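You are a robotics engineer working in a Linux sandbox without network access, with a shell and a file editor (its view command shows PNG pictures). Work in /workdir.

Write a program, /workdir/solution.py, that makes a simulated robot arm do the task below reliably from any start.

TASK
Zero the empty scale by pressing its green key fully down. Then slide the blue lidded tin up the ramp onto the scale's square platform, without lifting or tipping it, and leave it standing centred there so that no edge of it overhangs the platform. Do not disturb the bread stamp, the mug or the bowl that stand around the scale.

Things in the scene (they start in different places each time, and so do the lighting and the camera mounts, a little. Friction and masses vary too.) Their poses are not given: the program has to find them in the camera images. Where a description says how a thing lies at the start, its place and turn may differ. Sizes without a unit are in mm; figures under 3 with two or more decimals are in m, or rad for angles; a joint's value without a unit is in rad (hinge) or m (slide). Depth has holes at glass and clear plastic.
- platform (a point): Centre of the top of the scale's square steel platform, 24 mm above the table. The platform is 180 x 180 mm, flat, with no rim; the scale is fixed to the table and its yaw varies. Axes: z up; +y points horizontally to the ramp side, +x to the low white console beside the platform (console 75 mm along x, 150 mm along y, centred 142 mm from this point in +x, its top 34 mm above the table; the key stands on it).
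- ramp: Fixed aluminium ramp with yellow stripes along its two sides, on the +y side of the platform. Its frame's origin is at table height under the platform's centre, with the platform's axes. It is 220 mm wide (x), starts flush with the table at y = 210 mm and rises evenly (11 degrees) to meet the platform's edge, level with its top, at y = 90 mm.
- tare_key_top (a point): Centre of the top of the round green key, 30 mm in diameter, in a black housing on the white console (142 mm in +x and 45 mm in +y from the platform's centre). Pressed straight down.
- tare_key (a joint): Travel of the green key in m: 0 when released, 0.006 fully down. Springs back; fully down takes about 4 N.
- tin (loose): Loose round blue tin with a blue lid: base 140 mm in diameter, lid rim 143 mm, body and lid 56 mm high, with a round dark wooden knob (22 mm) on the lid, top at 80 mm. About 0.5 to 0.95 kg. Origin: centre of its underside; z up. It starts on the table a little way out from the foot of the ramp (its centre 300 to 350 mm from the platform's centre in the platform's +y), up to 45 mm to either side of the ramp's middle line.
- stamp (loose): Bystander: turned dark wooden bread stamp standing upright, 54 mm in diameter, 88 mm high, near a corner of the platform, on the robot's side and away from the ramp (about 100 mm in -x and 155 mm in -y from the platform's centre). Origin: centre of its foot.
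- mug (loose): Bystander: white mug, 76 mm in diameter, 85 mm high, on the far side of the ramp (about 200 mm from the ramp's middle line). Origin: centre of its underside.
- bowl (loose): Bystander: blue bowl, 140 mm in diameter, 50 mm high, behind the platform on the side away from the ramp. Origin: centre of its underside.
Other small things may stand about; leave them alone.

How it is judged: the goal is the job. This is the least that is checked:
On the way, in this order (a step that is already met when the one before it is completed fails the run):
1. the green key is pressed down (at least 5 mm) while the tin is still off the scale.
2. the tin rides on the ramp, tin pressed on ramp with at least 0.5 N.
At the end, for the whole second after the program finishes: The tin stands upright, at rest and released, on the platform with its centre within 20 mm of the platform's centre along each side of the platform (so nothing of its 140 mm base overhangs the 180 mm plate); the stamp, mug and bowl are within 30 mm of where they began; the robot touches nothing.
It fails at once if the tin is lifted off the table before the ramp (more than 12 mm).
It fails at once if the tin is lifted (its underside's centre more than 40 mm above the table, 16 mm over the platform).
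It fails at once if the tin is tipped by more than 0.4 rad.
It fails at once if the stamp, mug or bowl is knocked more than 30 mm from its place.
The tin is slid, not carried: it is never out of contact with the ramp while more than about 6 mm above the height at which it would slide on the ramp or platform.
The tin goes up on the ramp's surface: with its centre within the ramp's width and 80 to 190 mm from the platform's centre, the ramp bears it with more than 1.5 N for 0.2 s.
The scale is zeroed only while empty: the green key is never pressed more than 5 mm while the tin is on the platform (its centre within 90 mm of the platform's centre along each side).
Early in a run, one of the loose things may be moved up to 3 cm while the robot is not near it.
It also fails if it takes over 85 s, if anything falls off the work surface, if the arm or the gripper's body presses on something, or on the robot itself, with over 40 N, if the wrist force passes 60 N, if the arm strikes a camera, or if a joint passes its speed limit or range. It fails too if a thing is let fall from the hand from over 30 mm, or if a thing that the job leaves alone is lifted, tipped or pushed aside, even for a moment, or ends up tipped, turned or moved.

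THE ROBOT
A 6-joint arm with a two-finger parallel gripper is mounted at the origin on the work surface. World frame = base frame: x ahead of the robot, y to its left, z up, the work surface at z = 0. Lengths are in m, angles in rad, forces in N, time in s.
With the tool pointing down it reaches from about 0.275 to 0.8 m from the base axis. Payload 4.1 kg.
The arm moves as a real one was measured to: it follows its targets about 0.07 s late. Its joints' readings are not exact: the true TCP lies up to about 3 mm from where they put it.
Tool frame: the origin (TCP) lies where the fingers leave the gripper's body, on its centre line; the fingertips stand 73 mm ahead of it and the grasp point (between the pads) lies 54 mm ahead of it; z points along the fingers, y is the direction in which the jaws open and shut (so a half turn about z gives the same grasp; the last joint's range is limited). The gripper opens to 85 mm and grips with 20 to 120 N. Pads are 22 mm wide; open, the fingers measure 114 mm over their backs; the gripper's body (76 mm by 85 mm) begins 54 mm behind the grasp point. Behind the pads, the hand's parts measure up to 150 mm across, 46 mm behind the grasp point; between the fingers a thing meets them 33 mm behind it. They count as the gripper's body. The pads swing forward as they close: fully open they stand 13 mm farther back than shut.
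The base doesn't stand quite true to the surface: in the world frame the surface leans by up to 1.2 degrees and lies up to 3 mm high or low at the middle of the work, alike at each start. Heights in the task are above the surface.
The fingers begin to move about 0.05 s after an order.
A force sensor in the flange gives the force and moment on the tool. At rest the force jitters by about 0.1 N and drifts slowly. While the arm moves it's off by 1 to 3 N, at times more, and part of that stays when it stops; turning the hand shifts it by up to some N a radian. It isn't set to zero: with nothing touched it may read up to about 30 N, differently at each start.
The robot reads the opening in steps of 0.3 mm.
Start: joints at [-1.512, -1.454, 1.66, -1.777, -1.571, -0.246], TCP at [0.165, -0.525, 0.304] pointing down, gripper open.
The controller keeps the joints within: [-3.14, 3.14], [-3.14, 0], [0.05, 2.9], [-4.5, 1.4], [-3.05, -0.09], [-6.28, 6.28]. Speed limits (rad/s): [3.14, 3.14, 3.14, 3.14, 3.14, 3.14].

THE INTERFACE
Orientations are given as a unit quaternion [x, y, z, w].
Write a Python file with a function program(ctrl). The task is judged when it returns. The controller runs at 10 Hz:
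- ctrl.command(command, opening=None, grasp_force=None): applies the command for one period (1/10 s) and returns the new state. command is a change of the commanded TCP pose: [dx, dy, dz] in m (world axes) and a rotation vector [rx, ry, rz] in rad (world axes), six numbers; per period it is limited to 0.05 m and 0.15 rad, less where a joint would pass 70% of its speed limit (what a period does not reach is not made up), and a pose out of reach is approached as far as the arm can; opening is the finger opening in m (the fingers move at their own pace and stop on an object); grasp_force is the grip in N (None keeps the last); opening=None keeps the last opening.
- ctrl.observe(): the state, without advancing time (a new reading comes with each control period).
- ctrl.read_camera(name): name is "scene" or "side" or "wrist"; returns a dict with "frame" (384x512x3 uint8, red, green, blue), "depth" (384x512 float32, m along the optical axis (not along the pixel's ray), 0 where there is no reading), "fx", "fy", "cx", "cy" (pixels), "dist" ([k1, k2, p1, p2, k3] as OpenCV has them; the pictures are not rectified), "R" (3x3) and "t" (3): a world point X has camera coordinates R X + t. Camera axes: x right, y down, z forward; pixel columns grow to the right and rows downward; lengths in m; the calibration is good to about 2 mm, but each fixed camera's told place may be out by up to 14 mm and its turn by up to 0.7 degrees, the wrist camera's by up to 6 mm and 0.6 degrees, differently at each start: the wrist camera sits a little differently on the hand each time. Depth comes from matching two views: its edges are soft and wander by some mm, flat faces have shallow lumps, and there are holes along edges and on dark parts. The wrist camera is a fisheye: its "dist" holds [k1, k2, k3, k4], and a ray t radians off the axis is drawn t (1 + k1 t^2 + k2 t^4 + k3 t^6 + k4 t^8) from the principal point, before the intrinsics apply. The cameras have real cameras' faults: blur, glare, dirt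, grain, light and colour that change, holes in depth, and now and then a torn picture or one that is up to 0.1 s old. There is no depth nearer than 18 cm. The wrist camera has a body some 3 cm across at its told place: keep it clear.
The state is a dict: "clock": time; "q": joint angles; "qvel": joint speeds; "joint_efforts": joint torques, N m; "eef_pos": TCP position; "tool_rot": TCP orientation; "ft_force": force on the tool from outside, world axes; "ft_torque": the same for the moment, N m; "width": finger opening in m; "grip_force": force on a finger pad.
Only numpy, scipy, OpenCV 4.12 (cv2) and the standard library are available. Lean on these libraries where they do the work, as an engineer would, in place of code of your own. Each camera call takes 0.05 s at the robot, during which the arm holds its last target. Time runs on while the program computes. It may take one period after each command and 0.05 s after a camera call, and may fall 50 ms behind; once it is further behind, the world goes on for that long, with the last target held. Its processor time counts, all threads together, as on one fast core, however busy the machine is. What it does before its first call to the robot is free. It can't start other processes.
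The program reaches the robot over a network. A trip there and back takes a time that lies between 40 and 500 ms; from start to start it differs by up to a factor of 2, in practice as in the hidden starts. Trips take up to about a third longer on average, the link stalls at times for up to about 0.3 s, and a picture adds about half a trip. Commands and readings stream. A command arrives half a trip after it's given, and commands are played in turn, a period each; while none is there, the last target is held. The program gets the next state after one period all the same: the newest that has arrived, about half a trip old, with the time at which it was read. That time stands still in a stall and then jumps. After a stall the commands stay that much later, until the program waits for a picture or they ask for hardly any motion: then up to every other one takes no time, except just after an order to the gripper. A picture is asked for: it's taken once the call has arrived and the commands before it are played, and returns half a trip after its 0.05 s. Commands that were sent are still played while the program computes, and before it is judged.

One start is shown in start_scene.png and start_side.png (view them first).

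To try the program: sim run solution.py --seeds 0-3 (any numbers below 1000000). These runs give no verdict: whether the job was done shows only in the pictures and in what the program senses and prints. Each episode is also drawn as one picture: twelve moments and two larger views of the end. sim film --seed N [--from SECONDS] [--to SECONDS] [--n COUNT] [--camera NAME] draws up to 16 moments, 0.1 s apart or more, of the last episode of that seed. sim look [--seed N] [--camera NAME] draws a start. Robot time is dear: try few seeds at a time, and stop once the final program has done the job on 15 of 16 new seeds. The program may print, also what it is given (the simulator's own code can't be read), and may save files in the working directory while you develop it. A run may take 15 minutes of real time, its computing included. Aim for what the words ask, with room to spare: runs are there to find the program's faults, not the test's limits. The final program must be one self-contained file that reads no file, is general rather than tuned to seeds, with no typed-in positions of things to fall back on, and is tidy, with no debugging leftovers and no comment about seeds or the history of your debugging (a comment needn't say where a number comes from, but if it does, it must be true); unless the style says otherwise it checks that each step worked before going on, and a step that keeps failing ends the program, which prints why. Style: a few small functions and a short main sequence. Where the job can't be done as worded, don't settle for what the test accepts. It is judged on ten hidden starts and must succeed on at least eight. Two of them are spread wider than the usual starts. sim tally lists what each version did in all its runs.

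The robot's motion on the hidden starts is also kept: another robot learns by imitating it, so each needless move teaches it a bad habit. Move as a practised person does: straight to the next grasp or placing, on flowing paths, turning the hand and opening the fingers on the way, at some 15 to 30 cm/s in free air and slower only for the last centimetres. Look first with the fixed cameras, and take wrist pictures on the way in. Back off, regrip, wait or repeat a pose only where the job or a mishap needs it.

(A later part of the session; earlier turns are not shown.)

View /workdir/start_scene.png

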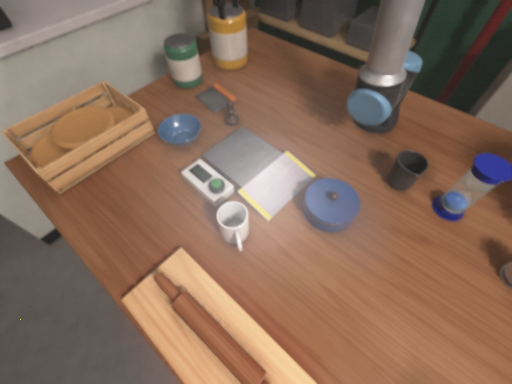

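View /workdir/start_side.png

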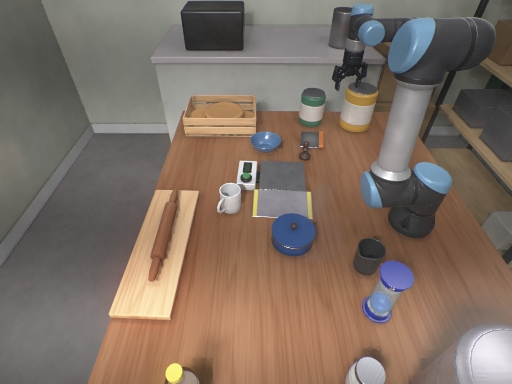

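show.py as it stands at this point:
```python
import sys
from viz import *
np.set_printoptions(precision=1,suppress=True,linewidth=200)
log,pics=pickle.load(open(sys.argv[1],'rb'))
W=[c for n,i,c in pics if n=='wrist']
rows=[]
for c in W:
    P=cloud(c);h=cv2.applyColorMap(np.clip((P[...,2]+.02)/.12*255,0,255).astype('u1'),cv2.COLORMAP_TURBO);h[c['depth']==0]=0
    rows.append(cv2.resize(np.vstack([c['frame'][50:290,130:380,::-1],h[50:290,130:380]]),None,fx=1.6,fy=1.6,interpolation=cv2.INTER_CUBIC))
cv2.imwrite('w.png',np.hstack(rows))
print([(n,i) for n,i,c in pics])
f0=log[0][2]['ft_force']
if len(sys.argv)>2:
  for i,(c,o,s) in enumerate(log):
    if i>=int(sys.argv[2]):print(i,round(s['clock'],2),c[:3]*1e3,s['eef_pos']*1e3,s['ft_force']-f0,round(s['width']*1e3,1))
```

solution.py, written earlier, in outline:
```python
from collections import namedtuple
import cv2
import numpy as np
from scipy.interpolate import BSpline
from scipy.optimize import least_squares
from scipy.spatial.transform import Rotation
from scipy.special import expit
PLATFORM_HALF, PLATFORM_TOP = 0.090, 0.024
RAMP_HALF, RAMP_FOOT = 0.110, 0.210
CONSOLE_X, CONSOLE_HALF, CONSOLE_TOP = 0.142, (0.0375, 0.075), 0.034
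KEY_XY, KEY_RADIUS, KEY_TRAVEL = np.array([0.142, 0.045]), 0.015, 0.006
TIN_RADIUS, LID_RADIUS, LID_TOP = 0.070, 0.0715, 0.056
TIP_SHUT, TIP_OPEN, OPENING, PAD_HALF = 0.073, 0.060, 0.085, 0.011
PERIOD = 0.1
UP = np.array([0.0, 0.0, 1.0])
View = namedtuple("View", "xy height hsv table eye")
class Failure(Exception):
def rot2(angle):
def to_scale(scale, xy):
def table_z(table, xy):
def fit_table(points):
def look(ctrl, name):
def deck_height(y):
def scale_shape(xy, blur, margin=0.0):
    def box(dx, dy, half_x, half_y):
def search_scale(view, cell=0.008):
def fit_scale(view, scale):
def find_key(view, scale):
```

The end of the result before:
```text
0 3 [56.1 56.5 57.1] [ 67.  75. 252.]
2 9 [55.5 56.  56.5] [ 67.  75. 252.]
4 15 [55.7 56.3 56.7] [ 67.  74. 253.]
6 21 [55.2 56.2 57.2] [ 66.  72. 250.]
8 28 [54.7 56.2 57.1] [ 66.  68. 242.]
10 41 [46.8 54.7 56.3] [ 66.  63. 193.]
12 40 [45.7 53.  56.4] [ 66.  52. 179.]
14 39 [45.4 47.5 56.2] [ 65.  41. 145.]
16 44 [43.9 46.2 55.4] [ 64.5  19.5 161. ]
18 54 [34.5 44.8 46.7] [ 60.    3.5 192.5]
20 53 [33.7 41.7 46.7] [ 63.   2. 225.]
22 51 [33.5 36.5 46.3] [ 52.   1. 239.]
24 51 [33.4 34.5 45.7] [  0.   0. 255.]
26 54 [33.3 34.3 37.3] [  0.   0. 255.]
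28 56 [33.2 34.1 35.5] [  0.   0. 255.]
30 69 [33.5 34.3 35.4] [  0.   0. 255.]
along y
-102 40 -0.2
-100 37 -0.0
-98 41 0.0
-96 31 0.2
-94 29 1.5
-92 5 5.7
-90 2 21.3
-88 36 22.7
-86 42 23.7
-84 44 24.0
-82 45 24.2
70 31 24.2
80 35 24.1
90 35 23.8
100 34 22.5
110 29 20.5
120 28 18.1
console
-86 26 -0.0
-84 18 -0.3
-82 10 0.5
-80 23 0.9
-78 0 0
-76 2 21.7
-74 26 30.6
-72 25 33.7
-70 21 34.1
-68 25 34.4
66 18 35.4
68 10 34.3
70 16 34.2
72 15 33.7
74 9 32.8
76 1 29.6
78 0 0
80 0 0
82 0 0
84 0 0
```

```bash
cd /workdir; cat > solution.py <<'E'
"""Zero the scale with its green key, then push the tin up the ramp to the platform's centre.

The scale and the tin are found by their shapes in the depth pictures: roughly with a fixed
camera, then closely with the wrist camera on the way in. The shut fingers press the key; the
open fingers cradle the tin's wall at two points, so that it cannot slip away sideways.
A scale pose is (x, y, yaw) of the platform; a table is (a, b, c) of the plane z = a x + b y + c.
"""
from collections import namedtuple

import cv2
import numpy as np
from scipy.interpolate import BSpline
from scipy.optimize import least_squares
from scipy.spatial.transform import Rotation
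from scipy.special import expit

# The things (m): places are in the platform's frame, heights above the table.
PLATFORM_HALF, PLATFORM_TOP = 0.090, 0.024
RAMP_HALF, RAMP_FOOT = 0.110, 0.210
CONSOLE_X, CONSOLE_HALF, CONSOLE_TOP = 0.142, (0.0375, 0.075), 0.034
KEY_XY, KEY_TOP, KEY_TRAVEL, KEY_FORCE = (0.142, 0.045), 0.056, 0.006, 4.0
TIN_RADIUS, LID_RADIUS, LID_TOP = 0.070, 0.0715, 0.056
TIN_ZONE_XY, TIN_ZONE_RADIUS = (0.0, 0.325), 0.100

# The hand (m): fingertips ahead of the TCP, full opening, half a pad's width.
TIP_SHUT, TIP_OPEN, OPENING, PAD_HALF = 0.073, 0.060, 0.085, 0.011

# The motion (m, rad, s, N).
PERIOD, ACCELERATION = 0.1, 0.6
AIR_SPEED, PUSH_SPEED, PRESS_SPEED = 0.28, 0.10, 0.02
TRAVEL_HEIGHT = 0.140       # of the fingertips: clears mug and stamp, and gives wrist depth
PUSH_HEIGHT = 0.032         # of the fingertips on the tin's wall
PUSH_RISE = 0.016           # less than the tin rises, so that the pads never drag it upwards
PUSH_LEAN = np.radians(20)  # keeps the knuckles off the lid when the tin tilts on the ramp
BLOCKED_FORCE = 25.0
CENTRED = 0.012
TRIES = 3
UP = np.array([0.0, 0.0, 1.0])

View = namedtuple("View", "xy height rgb table")


class Failure(Exception):
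    """A step did not work."""


def retry(step, *args):
    for _ in range(TRIES):
        try:
            return step(*args)
        except Failure as failure:
            why = failure
    raise why


# ---------------------------------------------------------------- geometry

def rot2(angle):
    return np.array([[np.cos(angle), -np.sin(angle)], [np.sin(angle), np.cos(angle)]])


def to_scale(scale, xy):
    return (xy - scale[:2]) @ rot2(scale[2])


def from_scale(scale, xy):
    return scale[:2] + rot2(scale[2]) @ xy


def above(table, xy, height):
    """The world point at a height above the table."""
    return np.r_[xy, xy @ table[:2] + table[2] + height]


def deck_height(y):
    """Height of platform, ramp or table along the ramp's middle line."""
    return np.interp(y, [PLATFORM_HALF, RAMP_FOOT], [PLATFORM_TOP, 0.0])


def scale_shape(xy, blur, margin=0.0):
    """Height of platform, ramp and console, with soft edges and grown by a margin."""
    x, y = xy[..., 0], xy[..., 1]

    def box(dx, dy, half_x, half_y):
        return expit((np.minimum(half_x - np.abs(dx), half_y - np.abs(dy)) + margin) / blur)

    half_run = (RAMP_FOOT - PLATFORM_HALF) / 2
    deck = np.maximum(box(x, y - half_run, PLATFORM_HALF, PLATFORM_HALF + half_run),
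                      box(x, y - PLATFORM_HALF - half_run, RAMP_HALF, half_run))
    console = box(x - CONSOLE_X, y, *CONSOLE_HALF)
    return np.maximum(deck * deck_height(y - margin), console * CONSOLE_TOP)


# ---------------------------------------------------------------- seeing

def fit_table(points):
    low = points[np.abs(points[:, 2]) < 0.03][::5]
    if len(low) < 500:
        raise Failure("the table is not in view")
    rows = np.c_[low[:, :2], np.ones(len(low))]
    table = np.array([0.0, 0.0, np.percentile(low[:, 2], 35)])
    for band in (0.012, 0.008, 0.005, 0.004, 0.003):
        bare = np.abs(low[:, 2] - rows @ table) < band
        table = np.linalg.lstsq(rows[bare], low[bare, 2], rcond=None)[0]
    return table


def look(ctrl, camera):
    """A picture as coloured points in front of the robot, with their heights above the table."""
    cam = ctrl.read_camera(camera)
    v, u = np.nonzero(cam["depth"] > 0)
    undistort = cv2.undistortPoints
    if camera == "wrist":
        undistort = cv2.fisheye.undistortPoints
        middle = np.hypot(u - cam["cx"], v - cam["cy"]) < 1.25 * cam["fx"]
        v, u = v[middle], u[middle]
    if len(u) < 5000:
        raise Failure(f"the {camera} camera gives no depth")
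    lens = np.array([[cam["fx"], 0, cam["cx"]], [0, cam["fy"], cam["cy"]], [0, 0, 1]])
    rays = undistort(np.c_[u, v].astype(float)[:, None], lens, cam["dist"])[:, 0]
    points = (np.c_[rays, np.ones(len(u))] * cam["depth"][v, u, None] - cam["t"]) @ cam["R"]
    x, y, z = points.T
    keep = (x > 0.15) & (np.hypot(x, y) < 0.95) & (z > -0.04) & (z < 0.12)
    table = fit_table(points[keep])
    xy = points[keep, :2]
    return View(xy, z[keep] - xy @ table[:2] - table[2], cam["frame"][v[keep], u[keep]], table)


def search_scale(view, cell=0.008, half=30):
    """A rough scale pose: its shape matched at every place and yaw of the view's height map."""
    corner = view.xy.min(axis=0)
    index = ((view.xy - corner) / cell).astype(int)
    size = index.max(axis=0) + 1
    flat = np.ravel_multi_index(index.T, size)
    total = np.bincount(flat, np.clip(view.height, 0, 0.045), size.prod())
    heights = total / np.maximum(np.bincount(flat, minlength=size.prod()), 1)
    heights = np.pad(heights.reshape(size), half).astype(np.float32)
    grid = np.moveaxis(np.mgrid[-half:half + 1, -half:half + 1], 0, -1) * cell
    matches = []
    for yaw in np.radians(np.arange(-180, 180, 10)):
        shape = scale_shape(grid @ rot2(yaw), cell / 3).astype(np.float32)
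        mask = (scale_shape(grid @ rot2(yaw), 0.001, 0.03) > 0.001).astype(np.float32)
        cost = cv2.matchTemplate(heights, shape, cv2.TM_SQDIFF, mask=mask) / mask.sum()
        least, _, (j, i), _ = cv2.minMaxLoc(cost)
        matches.append((least, *(corner + (np.array([i, j]) + 0.5) * cell), yaw))
    return np.array(min(matches)[1:])


def fit_scale(view, scale):
    """Refine a rough scale pose on the view's points."""
    for blur in (0.005, 0.002):
        near = scale_shape(to_scale(scale, view.xy), 0.001, 0.025) > 0.001
        near = np.flatnonzero(near & (view.height < CONSOLE_TOP + 0.008))
        if len(near) < 1000:
            raise Failure("too little of the scale is in view")
        near = near[::len(near) // 4000 + 1]
        xy, height = view.xy[near], view.height[near]
        fit = least_squares(lambda pose: scale_shape(to_scale(pose, xy), blur) - height, scale,
                            loss="soft_l1", f_scale=0.004, x_scale=[1, 1, 8], ftol=1e-3, max_nfev=15)
        scale = fit.x
    if np.mean(np.abs(fit.fun) < 0.006) < 0.75:
        raise Failure("nothing in view has the scale's shape")
    return scale


def find_tin(view, around, within):
    """The tin's world xy: a disc of its size fitted to the tall points near a place."""
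    tall = view.height > LID_TOP - 0.012
    near = tall & (np.linalg.norm(view.xy - around, axis=1) < within + LID_RADIUS)
    if near.sum() < 200:
        raise Failure("the tin is not where it should be")
    tin = np.median(view.xy[near], axis=0)
    for blur in (0.005, 0.002):
        near = np.linalg.norm(view.xy - tin, axis=1) < LID_RADIUS + 0.025
        xy, lid = view.xy[near], tall[near]
        fit = least_squares(lambda c: expit((LID_RADIUS - np.linalg.norm(xy - c, axis=1)) / blur) - lid,
                            tin, x_scale=0.01, ftol=1e-3, max_nfev=15)
        tin = fit.x
    red, _, blue = np.mean(view.rgb[near & tall], axis=0)
    if np.mean(np.abs(fit.fun) < 0.5) < 0.85 or not blue > red:
        raise Failure("nothing in view looks like the round blue tin")
    return tin


def survey(ctrl):
    """Rough scale pose, tin place and table from whichever fixed camera shows them."""
    for camera in ("scene", "side"):
        try:
            view = look(ctrl, camera)
            scale = fit_scale(view, search_scale(view))
            return scale, find_tin(view, from_scale(scale, TIN_ZONE_XY), TIN_ZONE_RADIUS), view.table
        except Failure as failure:
            why = failure
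    raise why


def sight_scale(ctrl, scale):
    """Scale pose and table from the wrist camera."""
    view = look(ctrl, "wrist")
    return fit_scale(view, scale), view.table


def sight_tin(ctrl, tin, scale):
    """Tin place from the wrist camera, and the scale pose afresh if the tin stands on it."""
    view = look(ctrl, "wrist")
    tin = find_tin(view, tin, 0.06)
    if np.abs(to_scale(scale, tin)).max() < PLATFORM_HALF:
        scale = fit_scale(view, scale)
    return tin, scale


# ---------------------------------------------------------------- moving

def curve(*points):
    """A smooth path from the first point to the last that rounds the corners between."""
    degree = min(2, len(points) - 1)
    knots = np.r_[[0] * degree, np.linspace(0, 1, len(points) - degree + 1), [1] * degree]
    return BSpline(knots, np.array(points), degree)(np.linspace(0, 1, 100))


def hand_rot(heading, lean=0.0):
    """Fingers down and leaning towards a horizontal unit heading, with the camera in front."""
    ahead = np.r_[heading, 0.0]
    x = np.cos(lean) * ahead + np.sin(lean) * UP
    z = np.sin(lean) * ahead - np.cos(lean) * UP
    return Rotation.from_matrix(np.c_[x, np.cross(z, x), z])


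class Arm:
    """Keeps the commanded TCP pose and the newest state."""

    def __init__(self, ctrl):
        self.ctrl, self.state, self.speed = ctrl, ctrl.observe(), 0.0
        self.pos = np.array(self.state["eef_pos"])
        self.rot = Rotation.from_quat(self.state["tool_rot"])

    def step(self, pos, rot, opening=None, grasp_force=None):
        change = np.r_[pos - self.pos, (rot * self.rot.inv()).as_rotvec()]
        self.state = self.ctrl.command(change, opening, grasp_force)
        self.pos, self.rot, self.speed = pos, rot, np.linalg.norm(change[:3]) / PERIOD

    def hold(self, periods=1, opening=None, grasp_force=None):
        for _ in range(periods):
            self.step(self.pos, self.rot, opening, grasp_force)

    def follow(self, path, rot=None, speed=AIR_SPEED, arrive=0.0, opening=None, limit=np.inf):
        """Run along a path, turning on the way; stop early if the force changes by the limit."""
        along = np.r_[0, np.cumsum(np.linalg.norm(np.diff(path, axis=0), axis=1))]
        start, rest = self.rot, np.array(self.state["ft_force"])
        turn = np.zeros(3) if rot is None else (rot * start.inv()).as_rotvec()
        done, gain = 0.0, ACCELERATION * PERIOD
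        while done < along[-1] and np.linalg.norm(self.state["ft_force"] - rest) < limit:
            brake = np.sqrt((arrive + gain / 2) ** 2 + 2 * ACCELERATION * (along[-1] - done)) - gain / 2
            done = min(along[-1], done + PERIOD * min(speed, self.speed + gain, brake))
            pos = np.array([np.interp(done, along, axis) for axis in path.T])
            share = done / along[-1]
            self.step(pos, Rotation.from_rotvec(turn * share ** 2 * (3 - 2 * share)) * start, opening)


# ---------------------------------------------------------------- the key

def go_above_key(arm, scale, table):
    hover = above(table, from_scale(scale, KEY_XY), TRAVEL_HEIGHT + TIP_SHUT)
    bend = np.r_[0.25 * arm.pos[:2] + 0.75 * hover[:2], max(arm.pos[2], hover[2])]
    arm.follow(curve(arm.pos, bend, hover), hand_rot(rot2(scale[2]) @ [0, -1]), opening=0.0)
    arm.hold()


def press_down(arm, lowest):
    """Press down to a hard stop; return the TCP's height there and the springy stroke before it.

    Readings come late, so the target leads the last reading only by less than the key has left.
    """
    heights, forces = [], []
    while arm.pos[2] > lowest and len(heights) < 100:
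        heights.append(arm.state["eef_pos"][2])
        forces.append(arm.state["ft_force"][2])
        load = np.array(forces) - np.median(forces[:3])
        if load[-1] > KEY_FORCE + 3:
            return heights[-1], heights[np.flatnonzero(load < 1.0)[-1]] - heights[-1]
        lead = np.interp(load[-1], [0.5, KEY_FORCE], [0.005, 0.001])
        drop = np.clip(arm.pos[2] - heights[-1] + lead, 0, PRESS_SPEED * PERIOD)
        arm.step(arm.pos - drop * UP, arm.rot)
    return arm.pos[2], 0.0


def zero_scale(arm, scale, table):
    """Press the key fully down; return the scale pose and the table, levelled by the touch."""
    go_above_key(arm, scale, table)
    scale, table = retry(sight_scale, arm.ctrl, scale)
    top = above(table, from_scale(scale, KEY_XY), KEY_TOP + TIP_SHUT)
    arm.follow(curve(arm.pos, top + 0.04 * UP, top + 0.010 * UP), arrive=PRESS_SPEED)
    bottom, stroke = press_down(arm, top[2] - KEY_TRAVEL - 0.015)
    if stroke < 0.6 * KEY_TRAVEL:
        arm.follow(curve(arm.pos, top + 0.04 * UP))
        raise Failure("the key was not felt to go fully down")
    return scale, table + (bottom + KEY_TRAVEL - top[2]) * UP


# ---------------------------------------------------------------- the tin

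REACH = np.sqrt(TIN_RADIUS ** 2 - (OPENING / 2) ** 2)  # from the fingertips to a cradled tin's centre


def push_heading(tin, scale):
    """Towards the platform's centre, or along the ramp when the tin is already up."""
    local = to_scale(scale, tin)
    if local[1] < PLATFORM_HALF:
        local = np.array([0.0, 1.0])
    return rot2(scale[2]) @ -local / np.linalg.norm(local)


def behind(tin, heading, scale, table, gap=0.0, height=None):
    """The TCP with the open fingertips a gap behind the tin, at pushing height or a given one."""
    tips = tin - (REACH + gap) * heading
    if height is None:
        height = PUSH_HEIGHT + min(deck_height(to_scale(scale, tips)[1]), PUSH_RISE)
    return above(table, tips, height) - hand_rot(heading, PUSH_LEAN).apply([PAD_HALF, 0, TIP_OPEN])


def go_behind_tin(arm, tin, scale, table):
    """Rise first, then cross to where the wrist camera looks down on the tin."""
    heading = push_heading(tin, scale)
    hover = behind(tin, heading, scale, table, 0.04, TRAVEL_HEIGHT)
    top = np.r_[arm.pos[:2], hover[2] + 0.015]
    arm.follow(curve(arm.pos, top, 0.75 * top + 0.25 * hover, hover),
               hand_rot(heading, PUSH_LEAN), opening=OPENING)
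    arm.hold()


def push_tin(arm, tin, scale, table):
    """Sweep down behind the tin, push it to the platform's centre and draw back; return its place."""
    heading = push_heading(tin, scale)
    corner, start = (behind(tin, heading, scale, table, gap) for gap in (0.04, 0.012))
    arm.follow(curve(arm.pos, corner, start), hand_rot(heading, PUSH_LEAN),
               arrive=PUSH_SPEED, limit=BLOCKED_FORCE)
    path = [behind(place, heading, scale, table) for place in np.linspace(tin, scale[:2], 60)]
    arm.follow(np.array([arm.pos, *path]), speed=PUSH_SPEED, limit=BLOCKED_FORCE)
    tin = scale[:2] + (arm.pos - path[-1])[:2]
    arm.follow(curve(arm.pos, behind(tin, heading, scale, table, 0.025),
                     behind(tin, heading, scale, table, 0.025, TRAVEL_HEIGHT)))
    arm.hold()
    return tin


def drag_tin(arm, tin, scale, table):
    """Slide the tin over the flat platform to its centre by the knob; return its place."""
    hover, lean = arm.pos, arm.rot
    grip = above(table, tin, PLATFORM_TOP + LID_TOP + 0.007 + TIP_SHUT)
    goal = above(table, scale[:2], PLATFORM_TOP + LID_TOP + 0.007 + TIP_SHUT)
    arm.follow(curve(hover, grip + 0.06 * UP, grip), hand_rot(push_heading(tin, scale)), opening=0.05)
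    arm.hold(6, opening=0.0, grasp_force=30)
    if arm.state["width"] > 0.01:
        arm.follow(curve(grip, goal), speed=0.05, limit=BLOCKED_FORCE)
    arm.hold(3, opening=OPENING)
    arm.follow(curve(arm.pos, arm.pos + 0.06 * UP, hover), lean)
    arm.hold()
    return scale[:2]


def centre_tin(arm, tin, scale, table):
    """Move the tin until it is seen centred on the platform; return how far off it stands."""
    go_behind_tin(arm, tin, scale, table)
    for moves in range(TRIES + 1):
        tin, scale = retry(sight_tin, arm.ctrl, tin, scale)
        off = np.abs(to_scale(scale, tin)).max()
        if off < CENTRED:
            return off
        if moves < TRIES:
            move = drag_tin if off < TIN_RADIUS else push_tin
            tin = move(arm, tin, scale, table)
    raise Failure(f"the tin still stands {off * 1000:.0f} mm from the platform's centre")


def program(ctrl):
    arm = Arm(ctrl)
    try:
        scale, tin, table = retry(survey, ctrl)
        scale, table = retry(zero_scale, arm, scale, table)
        off = centre_tin(arm, tin, scale, table)
        print(f"Done: the scale is zeroed and the tin stands {off * 1000:.0f} mm from its centre.")
    except Failure as why:
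        print(f"Stopped: {why}.")
E
cat > t1.py <<'E'
import pickle,glob,time,numpy as np
from solution import *
np.set_printoptions(precision=4,suppress=True)
class C:
    def __init__(s,c):s.c=c
    def read_camera(s,n):return s.c
for f in sorted(glob.glob('data/cap*.pkl')):
    d=pickle.load(open(f,'rb'))
    for n in('scene','side'):
      for c in d[n][:1]:
        try:
            v=look(C(c),n);s=fit_scale(v,search_scale(v))
            print(f[9:15],n,s,[to_scale(s,find_tin(v,from_scale(s,np.add(TIN_ZONE_XY,o)),TIN_ZONE_RADIUS)) for o in([0,0],[.04,-.05],[-.05,-.05])])
        except Failure as e: print(f,n,e)
log,pics=pickle.load(open('data/run_446590.pkl','rb'))
s=np.array([.45,-.049,.1155])
for i,t in((4,[.37,.25]),(6,[.46,-.04])):
    t0=time.process_time();print(sight_tin(C(pics[i][2]),np.array(t),s),time.process_time()-t0)
E
OMP_NUM_THREADS=1 python3 t1.py
```

```text
408672 scene [ 0.5197 -0.2162  0.0369] [array([-0.0433,  0.3092]), array([-0.0433,  0.3092]), array([-0.0433,  0.3092])]
408672 side [ 0.5268 -0.2242  0.0502] [array([-0.0386,  0.3098]), array([-0.0386,  0.3098]), array([-0.0386,  0.3098])]
423751 scene [ 0.5378 -0.1148  0.1389] [array([-0.02  ,  0.3232]), array([-0.02  ,  0.3232]), array([-0.02  ,  0.3232])]
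423751 side [ 0.5286 -0.1154  0.1305] [array([-0.0163,  0.3165]), array([-0.0163,  0.3165]), array([-0.0163,  0.3165])]
446590 scene [ 0.4503 -0.049   0.1155] [array([-0.0276,  0.3339]), array([-0.0276,  0.3339]), array([-0.0276,  0.3339])]
446590 side [ 0.4554 -0.0481  0.1294] [array([-0.0232,  0.3304]), array([-0.0232,  0.3304]), array([-0.0232,  0.3304])]
460086 scene [ 0.4915 -0.1752  0.0359] [array([-0.0391,  0.323 ]), array([-0.0391,  0.323 ]), array([-0.0391,  0.323 ])]
460086 side [ 0.4912 -0.1821  0.0392] [array([-0.0317,  0.3239]), array([-0.0317,  0.3239]), array([-0.0317,  0.3239])]
463182 scene [ 0.4828 -0.0426  0.1023] [array([-0.0375,  0.3041]), array([-0.0375,  0.3041]), array([-0.0375,  0.3041])]
463182 side [ 0.5061 -0.0432  0.1067] [array([-0.0344,  0.2996]), array([-0.0344,  0.2996]), array([-0.0344,  0.2996])]
484843 scene [ 0.4238 -0.1984  0.0076] [array([-0.0037,  0.3119]), array([-0.0037,  0.3119]), array([-0.0037,  0.3119])]
484843 side [ 0.4195 -0.1973  0.0166] [array([0.0044, 0.3095]), array([0.0044, 0.3095]), array([0.0044, 0.3095])]
(array([0.3923, 0.2844]), array([ 0.45  , -0.049 ,  0.1155])) 0.1420473770000008
(array([ 0.4578, -0.037 ]), array([ 0.4579, -0.0416,  0.1297])) 0.06176286100000006
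```

```bash
cd /workdir; cat > ev.py <<'E'
import pickle,sys,numpy as np,see0 as Z,solution as S
np.set_printoptions(precision=1,suppress=True,linewidth=220)
class C:
    def __init__(s,c):s.c=c
    def read_camera(s,n):return s.c
for f in sys.argv[1:]:
    log,pics=pickle.load(open(f,'rb'))
    out=[]
    for n,i,c in pics[-2:]:
        try:
            v=Z.look(C(c),n)
            if n=='scene': s0=Z.search_scale(Z.look(C(pics[0][2]),n))
            s=Z.fit_scale(v,s0);out.append(Z.to_scale(s,Z.find_tin(v,s[:2],.06,.024))*1e3)
        except Exception as e: out.append(str(e))
    print(f,'end off',out,'scale',s*[1e3,1e3,57.3],[(n[:2],i) for n,i,c in pics[:-2]])
    w=[i for n,i,c in pics if n=='wrist']
    D=np.array([l[0][:3] for l in log]);F=np.array([l[2]['ft_force'] for l in log]);P=np.array([l[2]['eef_pos'] for l in log])
    up=w[0]+np.flatnonzero(D[w[0]:,2]>1e-4)[0]
    a=w[0]+np.flatnonzero(np.abs(D[w[0]:,2])>.00201)[np.flatnonzero(np.abs(D[w[0]:,2])>.00201)<up-w[0]][-1]
    print('   z',(P[a:up+2,2]-P[:,2][a:up+2].min())*1e3);print('   f',F[a:up+2,2]-np.median(F[a:a+3,2]))
    if len(w)>2:
        G=F[w[1]:w[2]]-F[w[1]+6];print('   push |Fxy| max %.1f Fz %.1f..%.1f'%(np.linalg.norm(G[:,:2],axis=1).max(),G[:,2].min(),G[:,2].max()))
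E
cat > go.sh <<'E'
cat solution.py wrap.py > dev.py; sim run dev.py --seeds $1 | tee last.txt; python3 ev.py $(grep -o 'data/run_[0-9]*.pkl' last.txt)
E
bash go.sh 1-4
```

```text
seed 1: ran (15.82 s, 0.33 s of it while the program computed)
  peaks (forces smoothed over 0.04 s; joint_speed as a share of its limit): {'wrist_N': 10.51, 'joint_speed': 0.22}
  printed:
    Done: the scale is zeroed and the tin stands 7 mm from its centre.
    data/run_423751.pkl
seed 2: ran (15.04 s, 0.33 s of it while the program computed)
  peaks (forces smoothed over 0.04 s; joint_speed as a share of its limit): {'wrist_N': 11.52, 'joint_speed': 0.24}
  printed:
    Done: the scale is zeroed and the tin stands 7 mm from its centre.
    data/run_463182.pkl
seed 3: ran (14.7 s, 0.33 s of it while the program computed)
  peaks (forces smoothed over 0.04 s; joint_speed as a share of its limit): {'wrist_N': 18.34, 'joint_speed': 0.24}
  printed:
    Done: the scale is zeroed and the tin stands 1 mm from its centre.
    data/run_460086.pkl
seed 4: ran (15.47 s, 0.37 s of it while the program computed)
  peaks (forces smoothed over 0.04 s; joint_speed as a share of its limit): {'wrist_N': 8.47, 'joint_speed': 0.23}
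  printed:
    Done: the scale is zeroed and the tin stands 1 mm from its centre.
    data/run_408672.pkl
seed 1 drawn, picture: /workdir/pics/film_11_1.png
seed 2 drawn, picture: /workdir/pics/film_11_2.png
seed 3 drawn, picture: /workdir/pics/film_11_3.png
seed 4 drawn, picture: /workdir/pics/film_11_4.png
4 run
data/run_423751.pkl end off [array([7.8, 1.4]), array([8.4, 2.8])] scale [ 527.8 -115.     7.2] [('sc', 0), ('wr', 30), ('wr', 79), ('wr', 130)]
   z [28.5 18.3 16.3 16.  14.  12.  10.6  8.5  7.   5.7  4.   2.7  2.4  1.9  1.3  1.1  0.9  0.5  0.4  0.1  0.1  0.   1.1]
   f [-0.1  0.   0.4  0.7  0.5  0.5  1.1  0.9  0.6  2.6  3.   3.5  3.5  3.9  4.   4.3  4.3  4.5  4.7  6.4  8.9 10.3  2.7]
   push |Fxy| max 6.0 Fz -2.4..6.2
data/run_463182.pkl end off [array([0.2, 5.4]), array([1.3, 4. ])] scale [504.5 -40.1   5.2] [('sc', 0), ('wr', 31), ('wr', 75), ('wr', 124)]
   z [22.4 17.5 16.9 15.8 13.7 11.9  9.8  7.8  5.8  4.1  2.8  1.6  1.   0.5  0.1  0.   0.   3.7]
   f [-0.7  0.   0.9  0.8 -0.2  0.2 -0.1 -0.1  1.8  2.1  3.1  3.4  3.7  4.3  6.6  9.1 10.8  1.2]
   push |Fxy| max 4.1 Fz -2.7..3.8
data/run_460086.pkl end off [array([1. , 5.5]), array([1.1, 3.3])] scale [ 491.6 -179.1    2.3] [('sc', 0), ('wr', 28), ('wr', 71), ('wr', 122)]
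   z [25.1 19.  17.8 16.8 14.6 12.8 10.6  8.7  6.6  4.7  2.8  2.   0.7  0.3  0.   0.   3.3]
   f [-0.3  0.   0.3  0.5  0.4  0.7  0.6  0.4  0.3  2.3  2.3  3.1  3.3  6.8 15.6 16.7  1.4]
   push |Fxy| max 5.6 Fz -0.4..7.5
data/run_408672.pkl end off [array([1.5, 0.6]), array([ 5. , -0.8])] scale [ 527.1 -223.2    2.5] [('sc', 0), ('wr', 27), ('wr', 76), ('wr', 126)]
   z [45.7 45.7 13.5 12.7 11.1  9.1  7.8  6.2  4.6  3.4  3.1  2.7  1.9  1.7  1.4  1.2  0.9  0.7  0.5  0.2  0.1  0.   1.4]
   f [ 0.   0.  -0.1  1.   1.2  1.1  0.9  2.1  3.2  3.3  3.5  3.5  4.   4.3  4.3  4.5  4.6  4.9  5.   4.7  7.1  8.8  3.8]
   push |Fxy| max 5.9 Fz -1.1..4.7
```

```bash
cd /workdir; sim film --seed 3 --from 8.6 --to 13.1 --n 16 --camera scene; sim film --seed 1 --from 5.6 --to 8.6 --n 16 --camera side; python3 show.py data/run_460086.pkl 0 | cut -c1-110
```

```text
picture: /workdir/pics/part_0_3.png
picture: /workdir/pics/part_1_1.png
[('scene', 0), ('wrist', 28), ('wrist', 71), ('wrist', 122), ('scene', 122), ('side', 122)]
0 0.53 [ 4.6  3.9 -0. ] [ 165.2 -524.6  303.9] [0. 0. 0.] 85.3
1 0.63 [ 9.1  7.8 -0. ] [ 168.2 -521.9  303.8] [0.  0.5 0.2] 75.4
2 0.74 [13.7 11.7 -0.1] [ 176.  -515.3  303.8] [-0.7  0.1 -0.2] 60.3
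3 0.84 [18.2 15.6 -0.3] [ 188.4 -504.8  303.7] [-0.8  0.8 -0.7] 45.2
4 0.94 [21.3 18.2 -0.5] [ 205.3 -490.4  303.5] [-0.7  0.  -0.3] 29.5
5 1.03 [21.3 18.2 -0.7] [ 223.9 -474.5  303.2] [-0.1  1.  -1.3] 14.9
6 1.13 [21.3 18.2 -0.9] [ 245.2 -456.3  302.6] [ 0.4  1.1 -0.7] 0.8
7 1.24 [21.3 18.2 -1.2] [ 268.2 -436.6  301.7] [0.3 1.1 0.7] 0.0
8 1.34 [21.2 18.2 -1.4] [ 289.5 -418.4  300.6] [0.5 0.5 0.5] 0.0
9 1.44 [21.2 18.2 -1.7] [ 310.7 -400.2  299.2] [0.8 0.7 0.2] 0.0
10 1.53 [21.2 18.2 -2. ] [ 330.2 -383.6  297.7] [ 0.  -0.1 -0.5] 0.0
11 1.64 [21.2 18.1 -2.4] [ 353.2 -363.9  295.7] [-0.2  0.7 -0.2] 0.0
12 1.73 [21.2 18.1 -2.7] [ 372.6 -347.3  293.5] [ 1.5 -0.1  0.4] 0.0
13 1.84 [21.1 18.1 -3.1] [ 395.5 -327.6  290.8] [ 0.5 -0.8 -0.2] 0.0
14 1.94 [21.1 18.1 -3.6] [ 416.7 -309.6  287.8] [ 1.  -0.7 -0.4] 0.0
15 2.04 [21.  18.  -4.1] [ 437.8 -291.5  284.3] [-0.5  0.2 -0. ] 0.0
16 2.14 [21.  17.9 -4.7] [ 458.8 -273.5  280.3] [-0.1  0.2  0.1] 0.0
17 2.23 [20.9 17.9 -5.4] [ 478.1 -257.   276.2] [0.4 0.2 0.3] 0.0
18 2.33 [20.8 17.8 -6.1] [ 499.  -239.1  271.1] [ 0.8  1.1 -0.3] 0.0
19 2.43 [20.6 17.6 -7. ] [ 519.8 -221.3  265.3] [0.6 0.1 0.8] 0.0
20 2.53 [20.4 17.4 -8.1] [ 540.4 -203.7  258.7] [0.1 0.1 0.4] 0.0
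21 2.64 [20.1 17.2 -9.3] [ 562.6 -184.7  250.3] [ 1.6  1.1 -1.1] 0.0
22 2.74 [17.3 14.8 -9.5] [ 582.7 -167.5  241.4] [ 1.3  1.1 -0.2] 0.0
23 2.84 [12.8 10.9 -8.1] [ 600.8 -151.9  231.9] [ 1.8  1.  -0. ] 0.0
24 2.94 [ 8.5  7.2 -6. ] [ 614.9 -139.7  223.2] [ 1.1  0.8 -1.1] 0.0
25 3.04 [ 4.4  3.7 -3.4] [ 624.6 -131.3  216.5] [ 1.   0.5 -0.5] 0.0
26 3.14 [ 0.2  0.2 -0.2] [ 630.2 -126.4  212.4] [ 0.9  0.9 -0.7] 0.0
27 3.24 [0. 0. 0.] [ 631.7 -125.1  211.1] [ 0.6  0.1 -0.5] 0.0
28 3.48 [-0.  -0.3 -6. ] [ 631.9 -125.1  211.2] [0.6 0.5 0.2] 0.0
29 3.58 [ -0.   -0.6 -12. ] [ 631.9 -125.4  207.1] [-0.   0.7  0.8] 0.0
30 3.68 [ -0.   -0.7 -18. ] [ 632.  -126.   195.8] [1.  0.4 1.3] 0.0
31 3.78 [ -0.   -0.5 -17.4] [ 631.9 -126.7  179.4] [0.8 0.1 0.5] 0.0
32 3.88 [ -0.   -0.1 -11.4] [ 631.8 -127.2  161.8] [ 0.7  0.7 -1. ] 0.0
33 3.98 [-0.  -0.  -3.8] [ 631.7 -127.4  149.8] [ 0.7  0.1 -0.7] 0.0
34 4.08 [0. 0. 0.] [ 631.7 -127.4  143.7] [ 0.1  0.3 -0.4] 0.0
35 4.18 [ 0.  0. -2.] [ 631.7 -127.4  142.5] [ 0.4  0.6 -0.1] 0.0
36 4.28 [ 0.  0. -2.] [ 631.8 -127.5  141.5] [0.9 0.3 0.1] 0.0
37 4.38 [ 0.  0. -2.] [ 631.8 -127.4  139.3] [ 0.2  0.1 -0. ] 0.0
38 4.47 [ 0.  0. -2.] [ 631.8 -127.4  137.5] [0.4 0.7 0.3] 0.0
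39 4.58 [ 0.  0. -2.] [ 631.8 -127.4  135.3] [0.4 0.4 0.2] 0.0
40 4.67 [ 0.  0. -2.] [ 631.8 -127.4  133.5] [0.2 0.7 0. ] 0.0
41 4.78 [ 0.  0. -2.] [ 631.8 -127.4  131.3] [ 0.6  0.3 -0.1] 0.0
42 4.88 [ 0.  0. -2.] [ 631.8 -127.4  129.4] [-0.2  0.8  1.9] -0.0
43 4.98 [ 0.   0.  -0.2] [ 631.8 -127.4  127.5] [-0.5  1.   1.9] -0.0
44 5.08 [ 0.   0.  -1.9] [ 631.8 -127.5  126.7] [0.1 0.6 2.7] -0.0
45 5.18 [0. 0. 0.] [ 631.8 -127.5  125.4] [-0.4  1.   2.9] -0.0
46 5.28 [ 0.  0. -1.] [ 631.9 -127.5  125. ] [-2.   1.7  6.4] -0.0
47 5.38 [0. 0. 0.] [ 631.9 -127.5  124.7] [-6.2  2.9 15.2] 0.0
48 5.47 [-0.   0.1  6. ] [ 631.9 -127.5  124.7] [-7.1  3.4 16.3] 0.0
49 5.58 [-0.3  0.6 12. ] [ 631.6 -127.4  128. ] [-1.6  0.4  1. ] 10.7
50 5.68 [-1.3  2.4 17.8] [ 631.4 -126.9  137.9] [ 0.6  0.1 -1. ] 25.8
51 5.78 [-4.   7.5 22.3] [ 630.6 -125.3  152.3] [ 1.7 -0.2 -1. ] 39.4
52 5.88 [-9.6 18.1 18.4] [ 627.7 -119.8  172.9] [ 0.9  0.6 -0.8] 54.3
53 5.98 [-12.8  24.3   3.9] [ 619.6 -104.2  194.4] [ 0.7 -0.5  1.7] 69.9
54 6.08 [-13.1  24.7  -0.9] [608.  -81.8 203.1] [ 0.5 -0.2 -0.3] 83.3
55 6.18 [-13.1  24.7  -0.9] [594.9 -57.  203.5] [ 1.1 -0.5 -0.2] 85.1
56 6.28 [-13.1  24.7  -0.9] [581.7 -32.2 202.4] [ 0.7  0.6 -0.3] 85.1
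57 6.38 [-13.1  24.7  -0.9] [569.7  -9.5 201.5] [ 0.5  0.9 -1.3] 85.1
58 6.48 [-13.1  24.7  -0.9] [555.6  17.3 200.5] [ 0.5  0.2 -0. ] 85.1
59 6.58 [-13.1  24.7  -0.9] [542.5  42.1 199.5] [ 0.3  0.7 -0. ] 85.1
60 6.68 [-13.1  24.7  -0.9] [529.4  66.8 198.6] [ 0.1  1.1 -0.7] 85.1
61 6.78 [-13.1  24.7  -0.9] [516.4  91.6 197.6] [ 1.2  0.5 -1. ] 85.1
62 6.88 [-13.1  24.7  -0.9] [504.4 114.3 196.8] [ 0.5  0.4 -0.9] 85.1
63 6.98 [-13.1  24.7  -0.9] [490.2 141.1 195.8] [ 1.1  0.8 -0.7] 85.1
64 7.08 [-13.1  24.7  -0.9] [477.2 165.8 194.9] [ 1.2  0.4 -0.7] 85.1
65 7.17 [-13.1  24.7  -0.9] [465.2 188.5 194. ] [ 0.1  0.1 -1. ] 85.1
66 7.28 [-10.7  20.2  -0.8] [452.2 213.2 193.1] [ 0.4  1.  -1.1] 85.1
67 7.32 [-7.9 14.9 -0.6] [447.  222.9 192.7] [-0.2  1.  -0.6] 85.1
68 7.48 [-5.1  9.6 -0.4] [430.9 253.3 191.6] [ 0.2  1.6 -0.8] 85.1
69 7.58 [-2.   3.9 -0.1] [425.  264.4 191.1] [ 0.1  1.2 -0.9] 85.1
70 7.67 [0. 0. 0.] [422.2 269.7 191. ] [ 0.4  1.  -0.3] 85.1
71 7.92 [ 0.3 -0.1 -6. ] [421.4 271.2 190.9] [ 0.4  0.1 -0.3] 85.1
72 8.04 [  0.5  -0.3 -12. ] [421.7 271.1 186. ] [0.4 0.7 0.9] 85.1
73 8.14 [  0.9  -0.8 -18. ] [422.2 271.  175.5] [0.2 0.7 0.7] 85.1
74 8.23 [  1.3  -2.3 -23.9] [423.  270.3 160.4] [-0.1  1.1  0.8] 85.1
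75 8.34 [  1.9  -5.3 -25.9] [424.4 268.3 136.3] [0.1 0.7 0.5] 85.1
76 8.44 [  2.1  -9.5 -17.8] [426.  263.5 111.1] [ 0.6  1.6 -1.6] 85.1
77 8.54 [  1.7 -10.1  -4.4] [427.8 254.9  91.5] [ 0.9  0.5 -3.1] 85.1
78 8.64 [ 1.4 -9.9  0. ] [429.4 244.9  83.8] [ 0.3  1.  -1.6] 85.1
79 8.74 [ 1.4 -9.9  0. ] [431.  235.   82.8] [ 0.3  1.3 -0.8] 85.1
80 8.84 [ 1.4 -9.9  0. ] [432.5 225.3  82.9] [ 0.6  3.7 -1. ] 85.1
81 8.94 [ 1.4 -9.9  0. ] [434.  215.4  83. ] [ 0.6  2.6 -0.9] 85.1
82 9.04 [ 1.4 -9.9  0. ] [435.4 205.5  83. ] [ 0.2  3.4 -0.9] 85.1
83 9.14 [ 1.4 -9.9  0. ] [436.9 195.7  83.1] [ 0.3  2.6 -0.7] 85.1
84 9.23 [ 1.4 -9.9  0. ] [438.2 186.6  83.1] [ 0.3  3.1 -0.6] 85.1
85 9.34 [ 1.4 -9.9  0. ] [439.8 175.9  83.1] [-0.5  3.9  0.7] 85.1
86 9.44 [ 1.4 -9.9  0. ] [441.3 166.   83.2] [-0.3  4.4  1.7] 85.1
87 9.54 [ 1.4 -9.9  0. ] [442.8 156.3  83.3] [0.4 3.3 1.9] 85.1
88 9.64 [ 1.4 -9.9  0. ] [444.1 147.1  83.3] [-0.3  5.2  2.6] 85.1
89 9.74 [ 1.4 -9.9  0. ] [445.6 137.2  83.4] [0.3 4.3 3.3] 85.1
90 9.83 [ 1.4 -9.9  0. ] [447.  128.1  83.4] [-0.2  4.6  3.6] 85.1
91 9.94 [ 1.4 -9.9  0. ] [448.5 117.4  83.4] [0.  4.6 4.4] 85.1
92 10.04 [ 1.4 -9.9  0. ] [450.  107.5  83.5] [-0.2  5.4  3.4] 85.1
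93 10.14 [ 1.4 -9.9  0. ] [451.4  97.6  83.5] [-0.6  4.9  3.7] 85.1
94 10.23 [ 1.4 -9.9  0. ] [452.7  88.5  83.5] [-0.   3.9  3.4] 85.1
95 10.33 [ 1.4 -9.9  0.1] [454.2  78.6  83.5] [-0.1  4.   3. ] 85.1
96 10.44 [ 1.4 -9.8  1.5] [455.7  67.9  83.5] [-0.6  4.   1.5] 85.1
97 10.54 [ 1.4 -9.7  2. ] [456.9  58.1  84.3] [ 0.5  3.2 -3.6] 85.1
98 10.64 [ 1.4 -9.7  2. ] [458.3  48.4  86.1] [-0.2  3.8 -2.3] 85.1
99 10.74 [ 1.4 -9.7  2. ] [459.7  38.7  88. ] [ 0.5  4.2 -2. ] 85.1
100 10.84 [ 1.4 -9.7  2. ] [461.2  29.   90. ] [ 0.2  4.5 -1.7] 85.1
101 10.93 [ 1.4 -9.7  2. ] [462.5  20.1  91.8] [ 0.3  4.2 -0.7] 85.1
102 11.04 [ 1.4 -9.7  2. ] [464.    9.6  94. ] [-0.2  4.7  0.3] 85.1
103 11.08 [ 1.4 -9.7  2. ] [464.7   5.6  94.9] [0.3 5.5 0.2] 85.1
104 11.23 [ 1.4 -9.8  0.8] [466.9  -8.9  98. ] [-0.5  6.   4.2] 85.1
105 11.34 [ 1.4 -9.9  0. ] [468.6 -19.6  99.4] [-0.2  4.6  4.4] 85.1
106 11.44 [ 1.4 -9.9  0. ] [469.8 -29.6  99.5] [-0.2  3.2 -0.2] 85.1
107 11.54 [ 1.4 -9.9  0. ] [471.3 -39.5  99.5] [-0.1  2.8  0.9] 85.1
108 11.64 [ 1.4 -9.9  0. ] [472.7 -49.4  99.5] [0.4 2.7 1. ] 85.1
109 11.74 [ 1.4 -9.9  0. ] [474.2 -59.3  99.5] [0.4 3.7 0.9] 85.1
110 11.84 [ 1.4 -9.9  0. ] [475.7 -69.2  99.6] [0.2 3.6 1. ] 85.1
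111 11.94 [ 1.1 -7.8  0. ] [477.1 -79.   99.6] [0.4 3.2 1.9] 85.1
112 12.04 [ 0.2 -1.3  0. ] [478.3 -87.5  99.6] [0.2 1.7 1.8] 85.1
113 12.13 [-1.   6.8  2. ] [478.8 -90.7  99.6] [0.7 2.2 2. ] 85.1
114 12.23 [-1.2  8.  10.2] [478.1 -87.1 100.8] [ 0.7 -0.4 -1. ] 85.1
115 12.33 [-0.8  5.5 18.1] [476.9 -79.6 107.7] [ 0.9  0.3 -1.3] 85.1
116 12.44 [-0.5  3.2 24.2] [476.  -72.7 124.3] [ 0.6  1.  -2.2] 85.1
117 12.54 [-0.1  1.  18.4] [475.6 -68.8 146.5] [ 0.6  1.  -0.1] 85.1
118 12.64 [-0.   0.3 12.4] [475.5 -67.2 166.9] [0.9 0.1 0.4] 85.1
119 12.73 [-0.   0.   6.4] [475.3 -66.7 180.2] [ 0.5  0.9 -0.4] 85.1
120 12.84 [-0.   0.   0.2] [475.3 -66.6 189.5] [0.3 0.9 0.2] 85.1
121 12.94 [0. 0. 0.] [475.2 -66.5 191.6] [ 0.8  0.7 -1. ] 85.1
```

View /workdir/pics/part_0_3.png

View /workdir/pics/part_1_1.png

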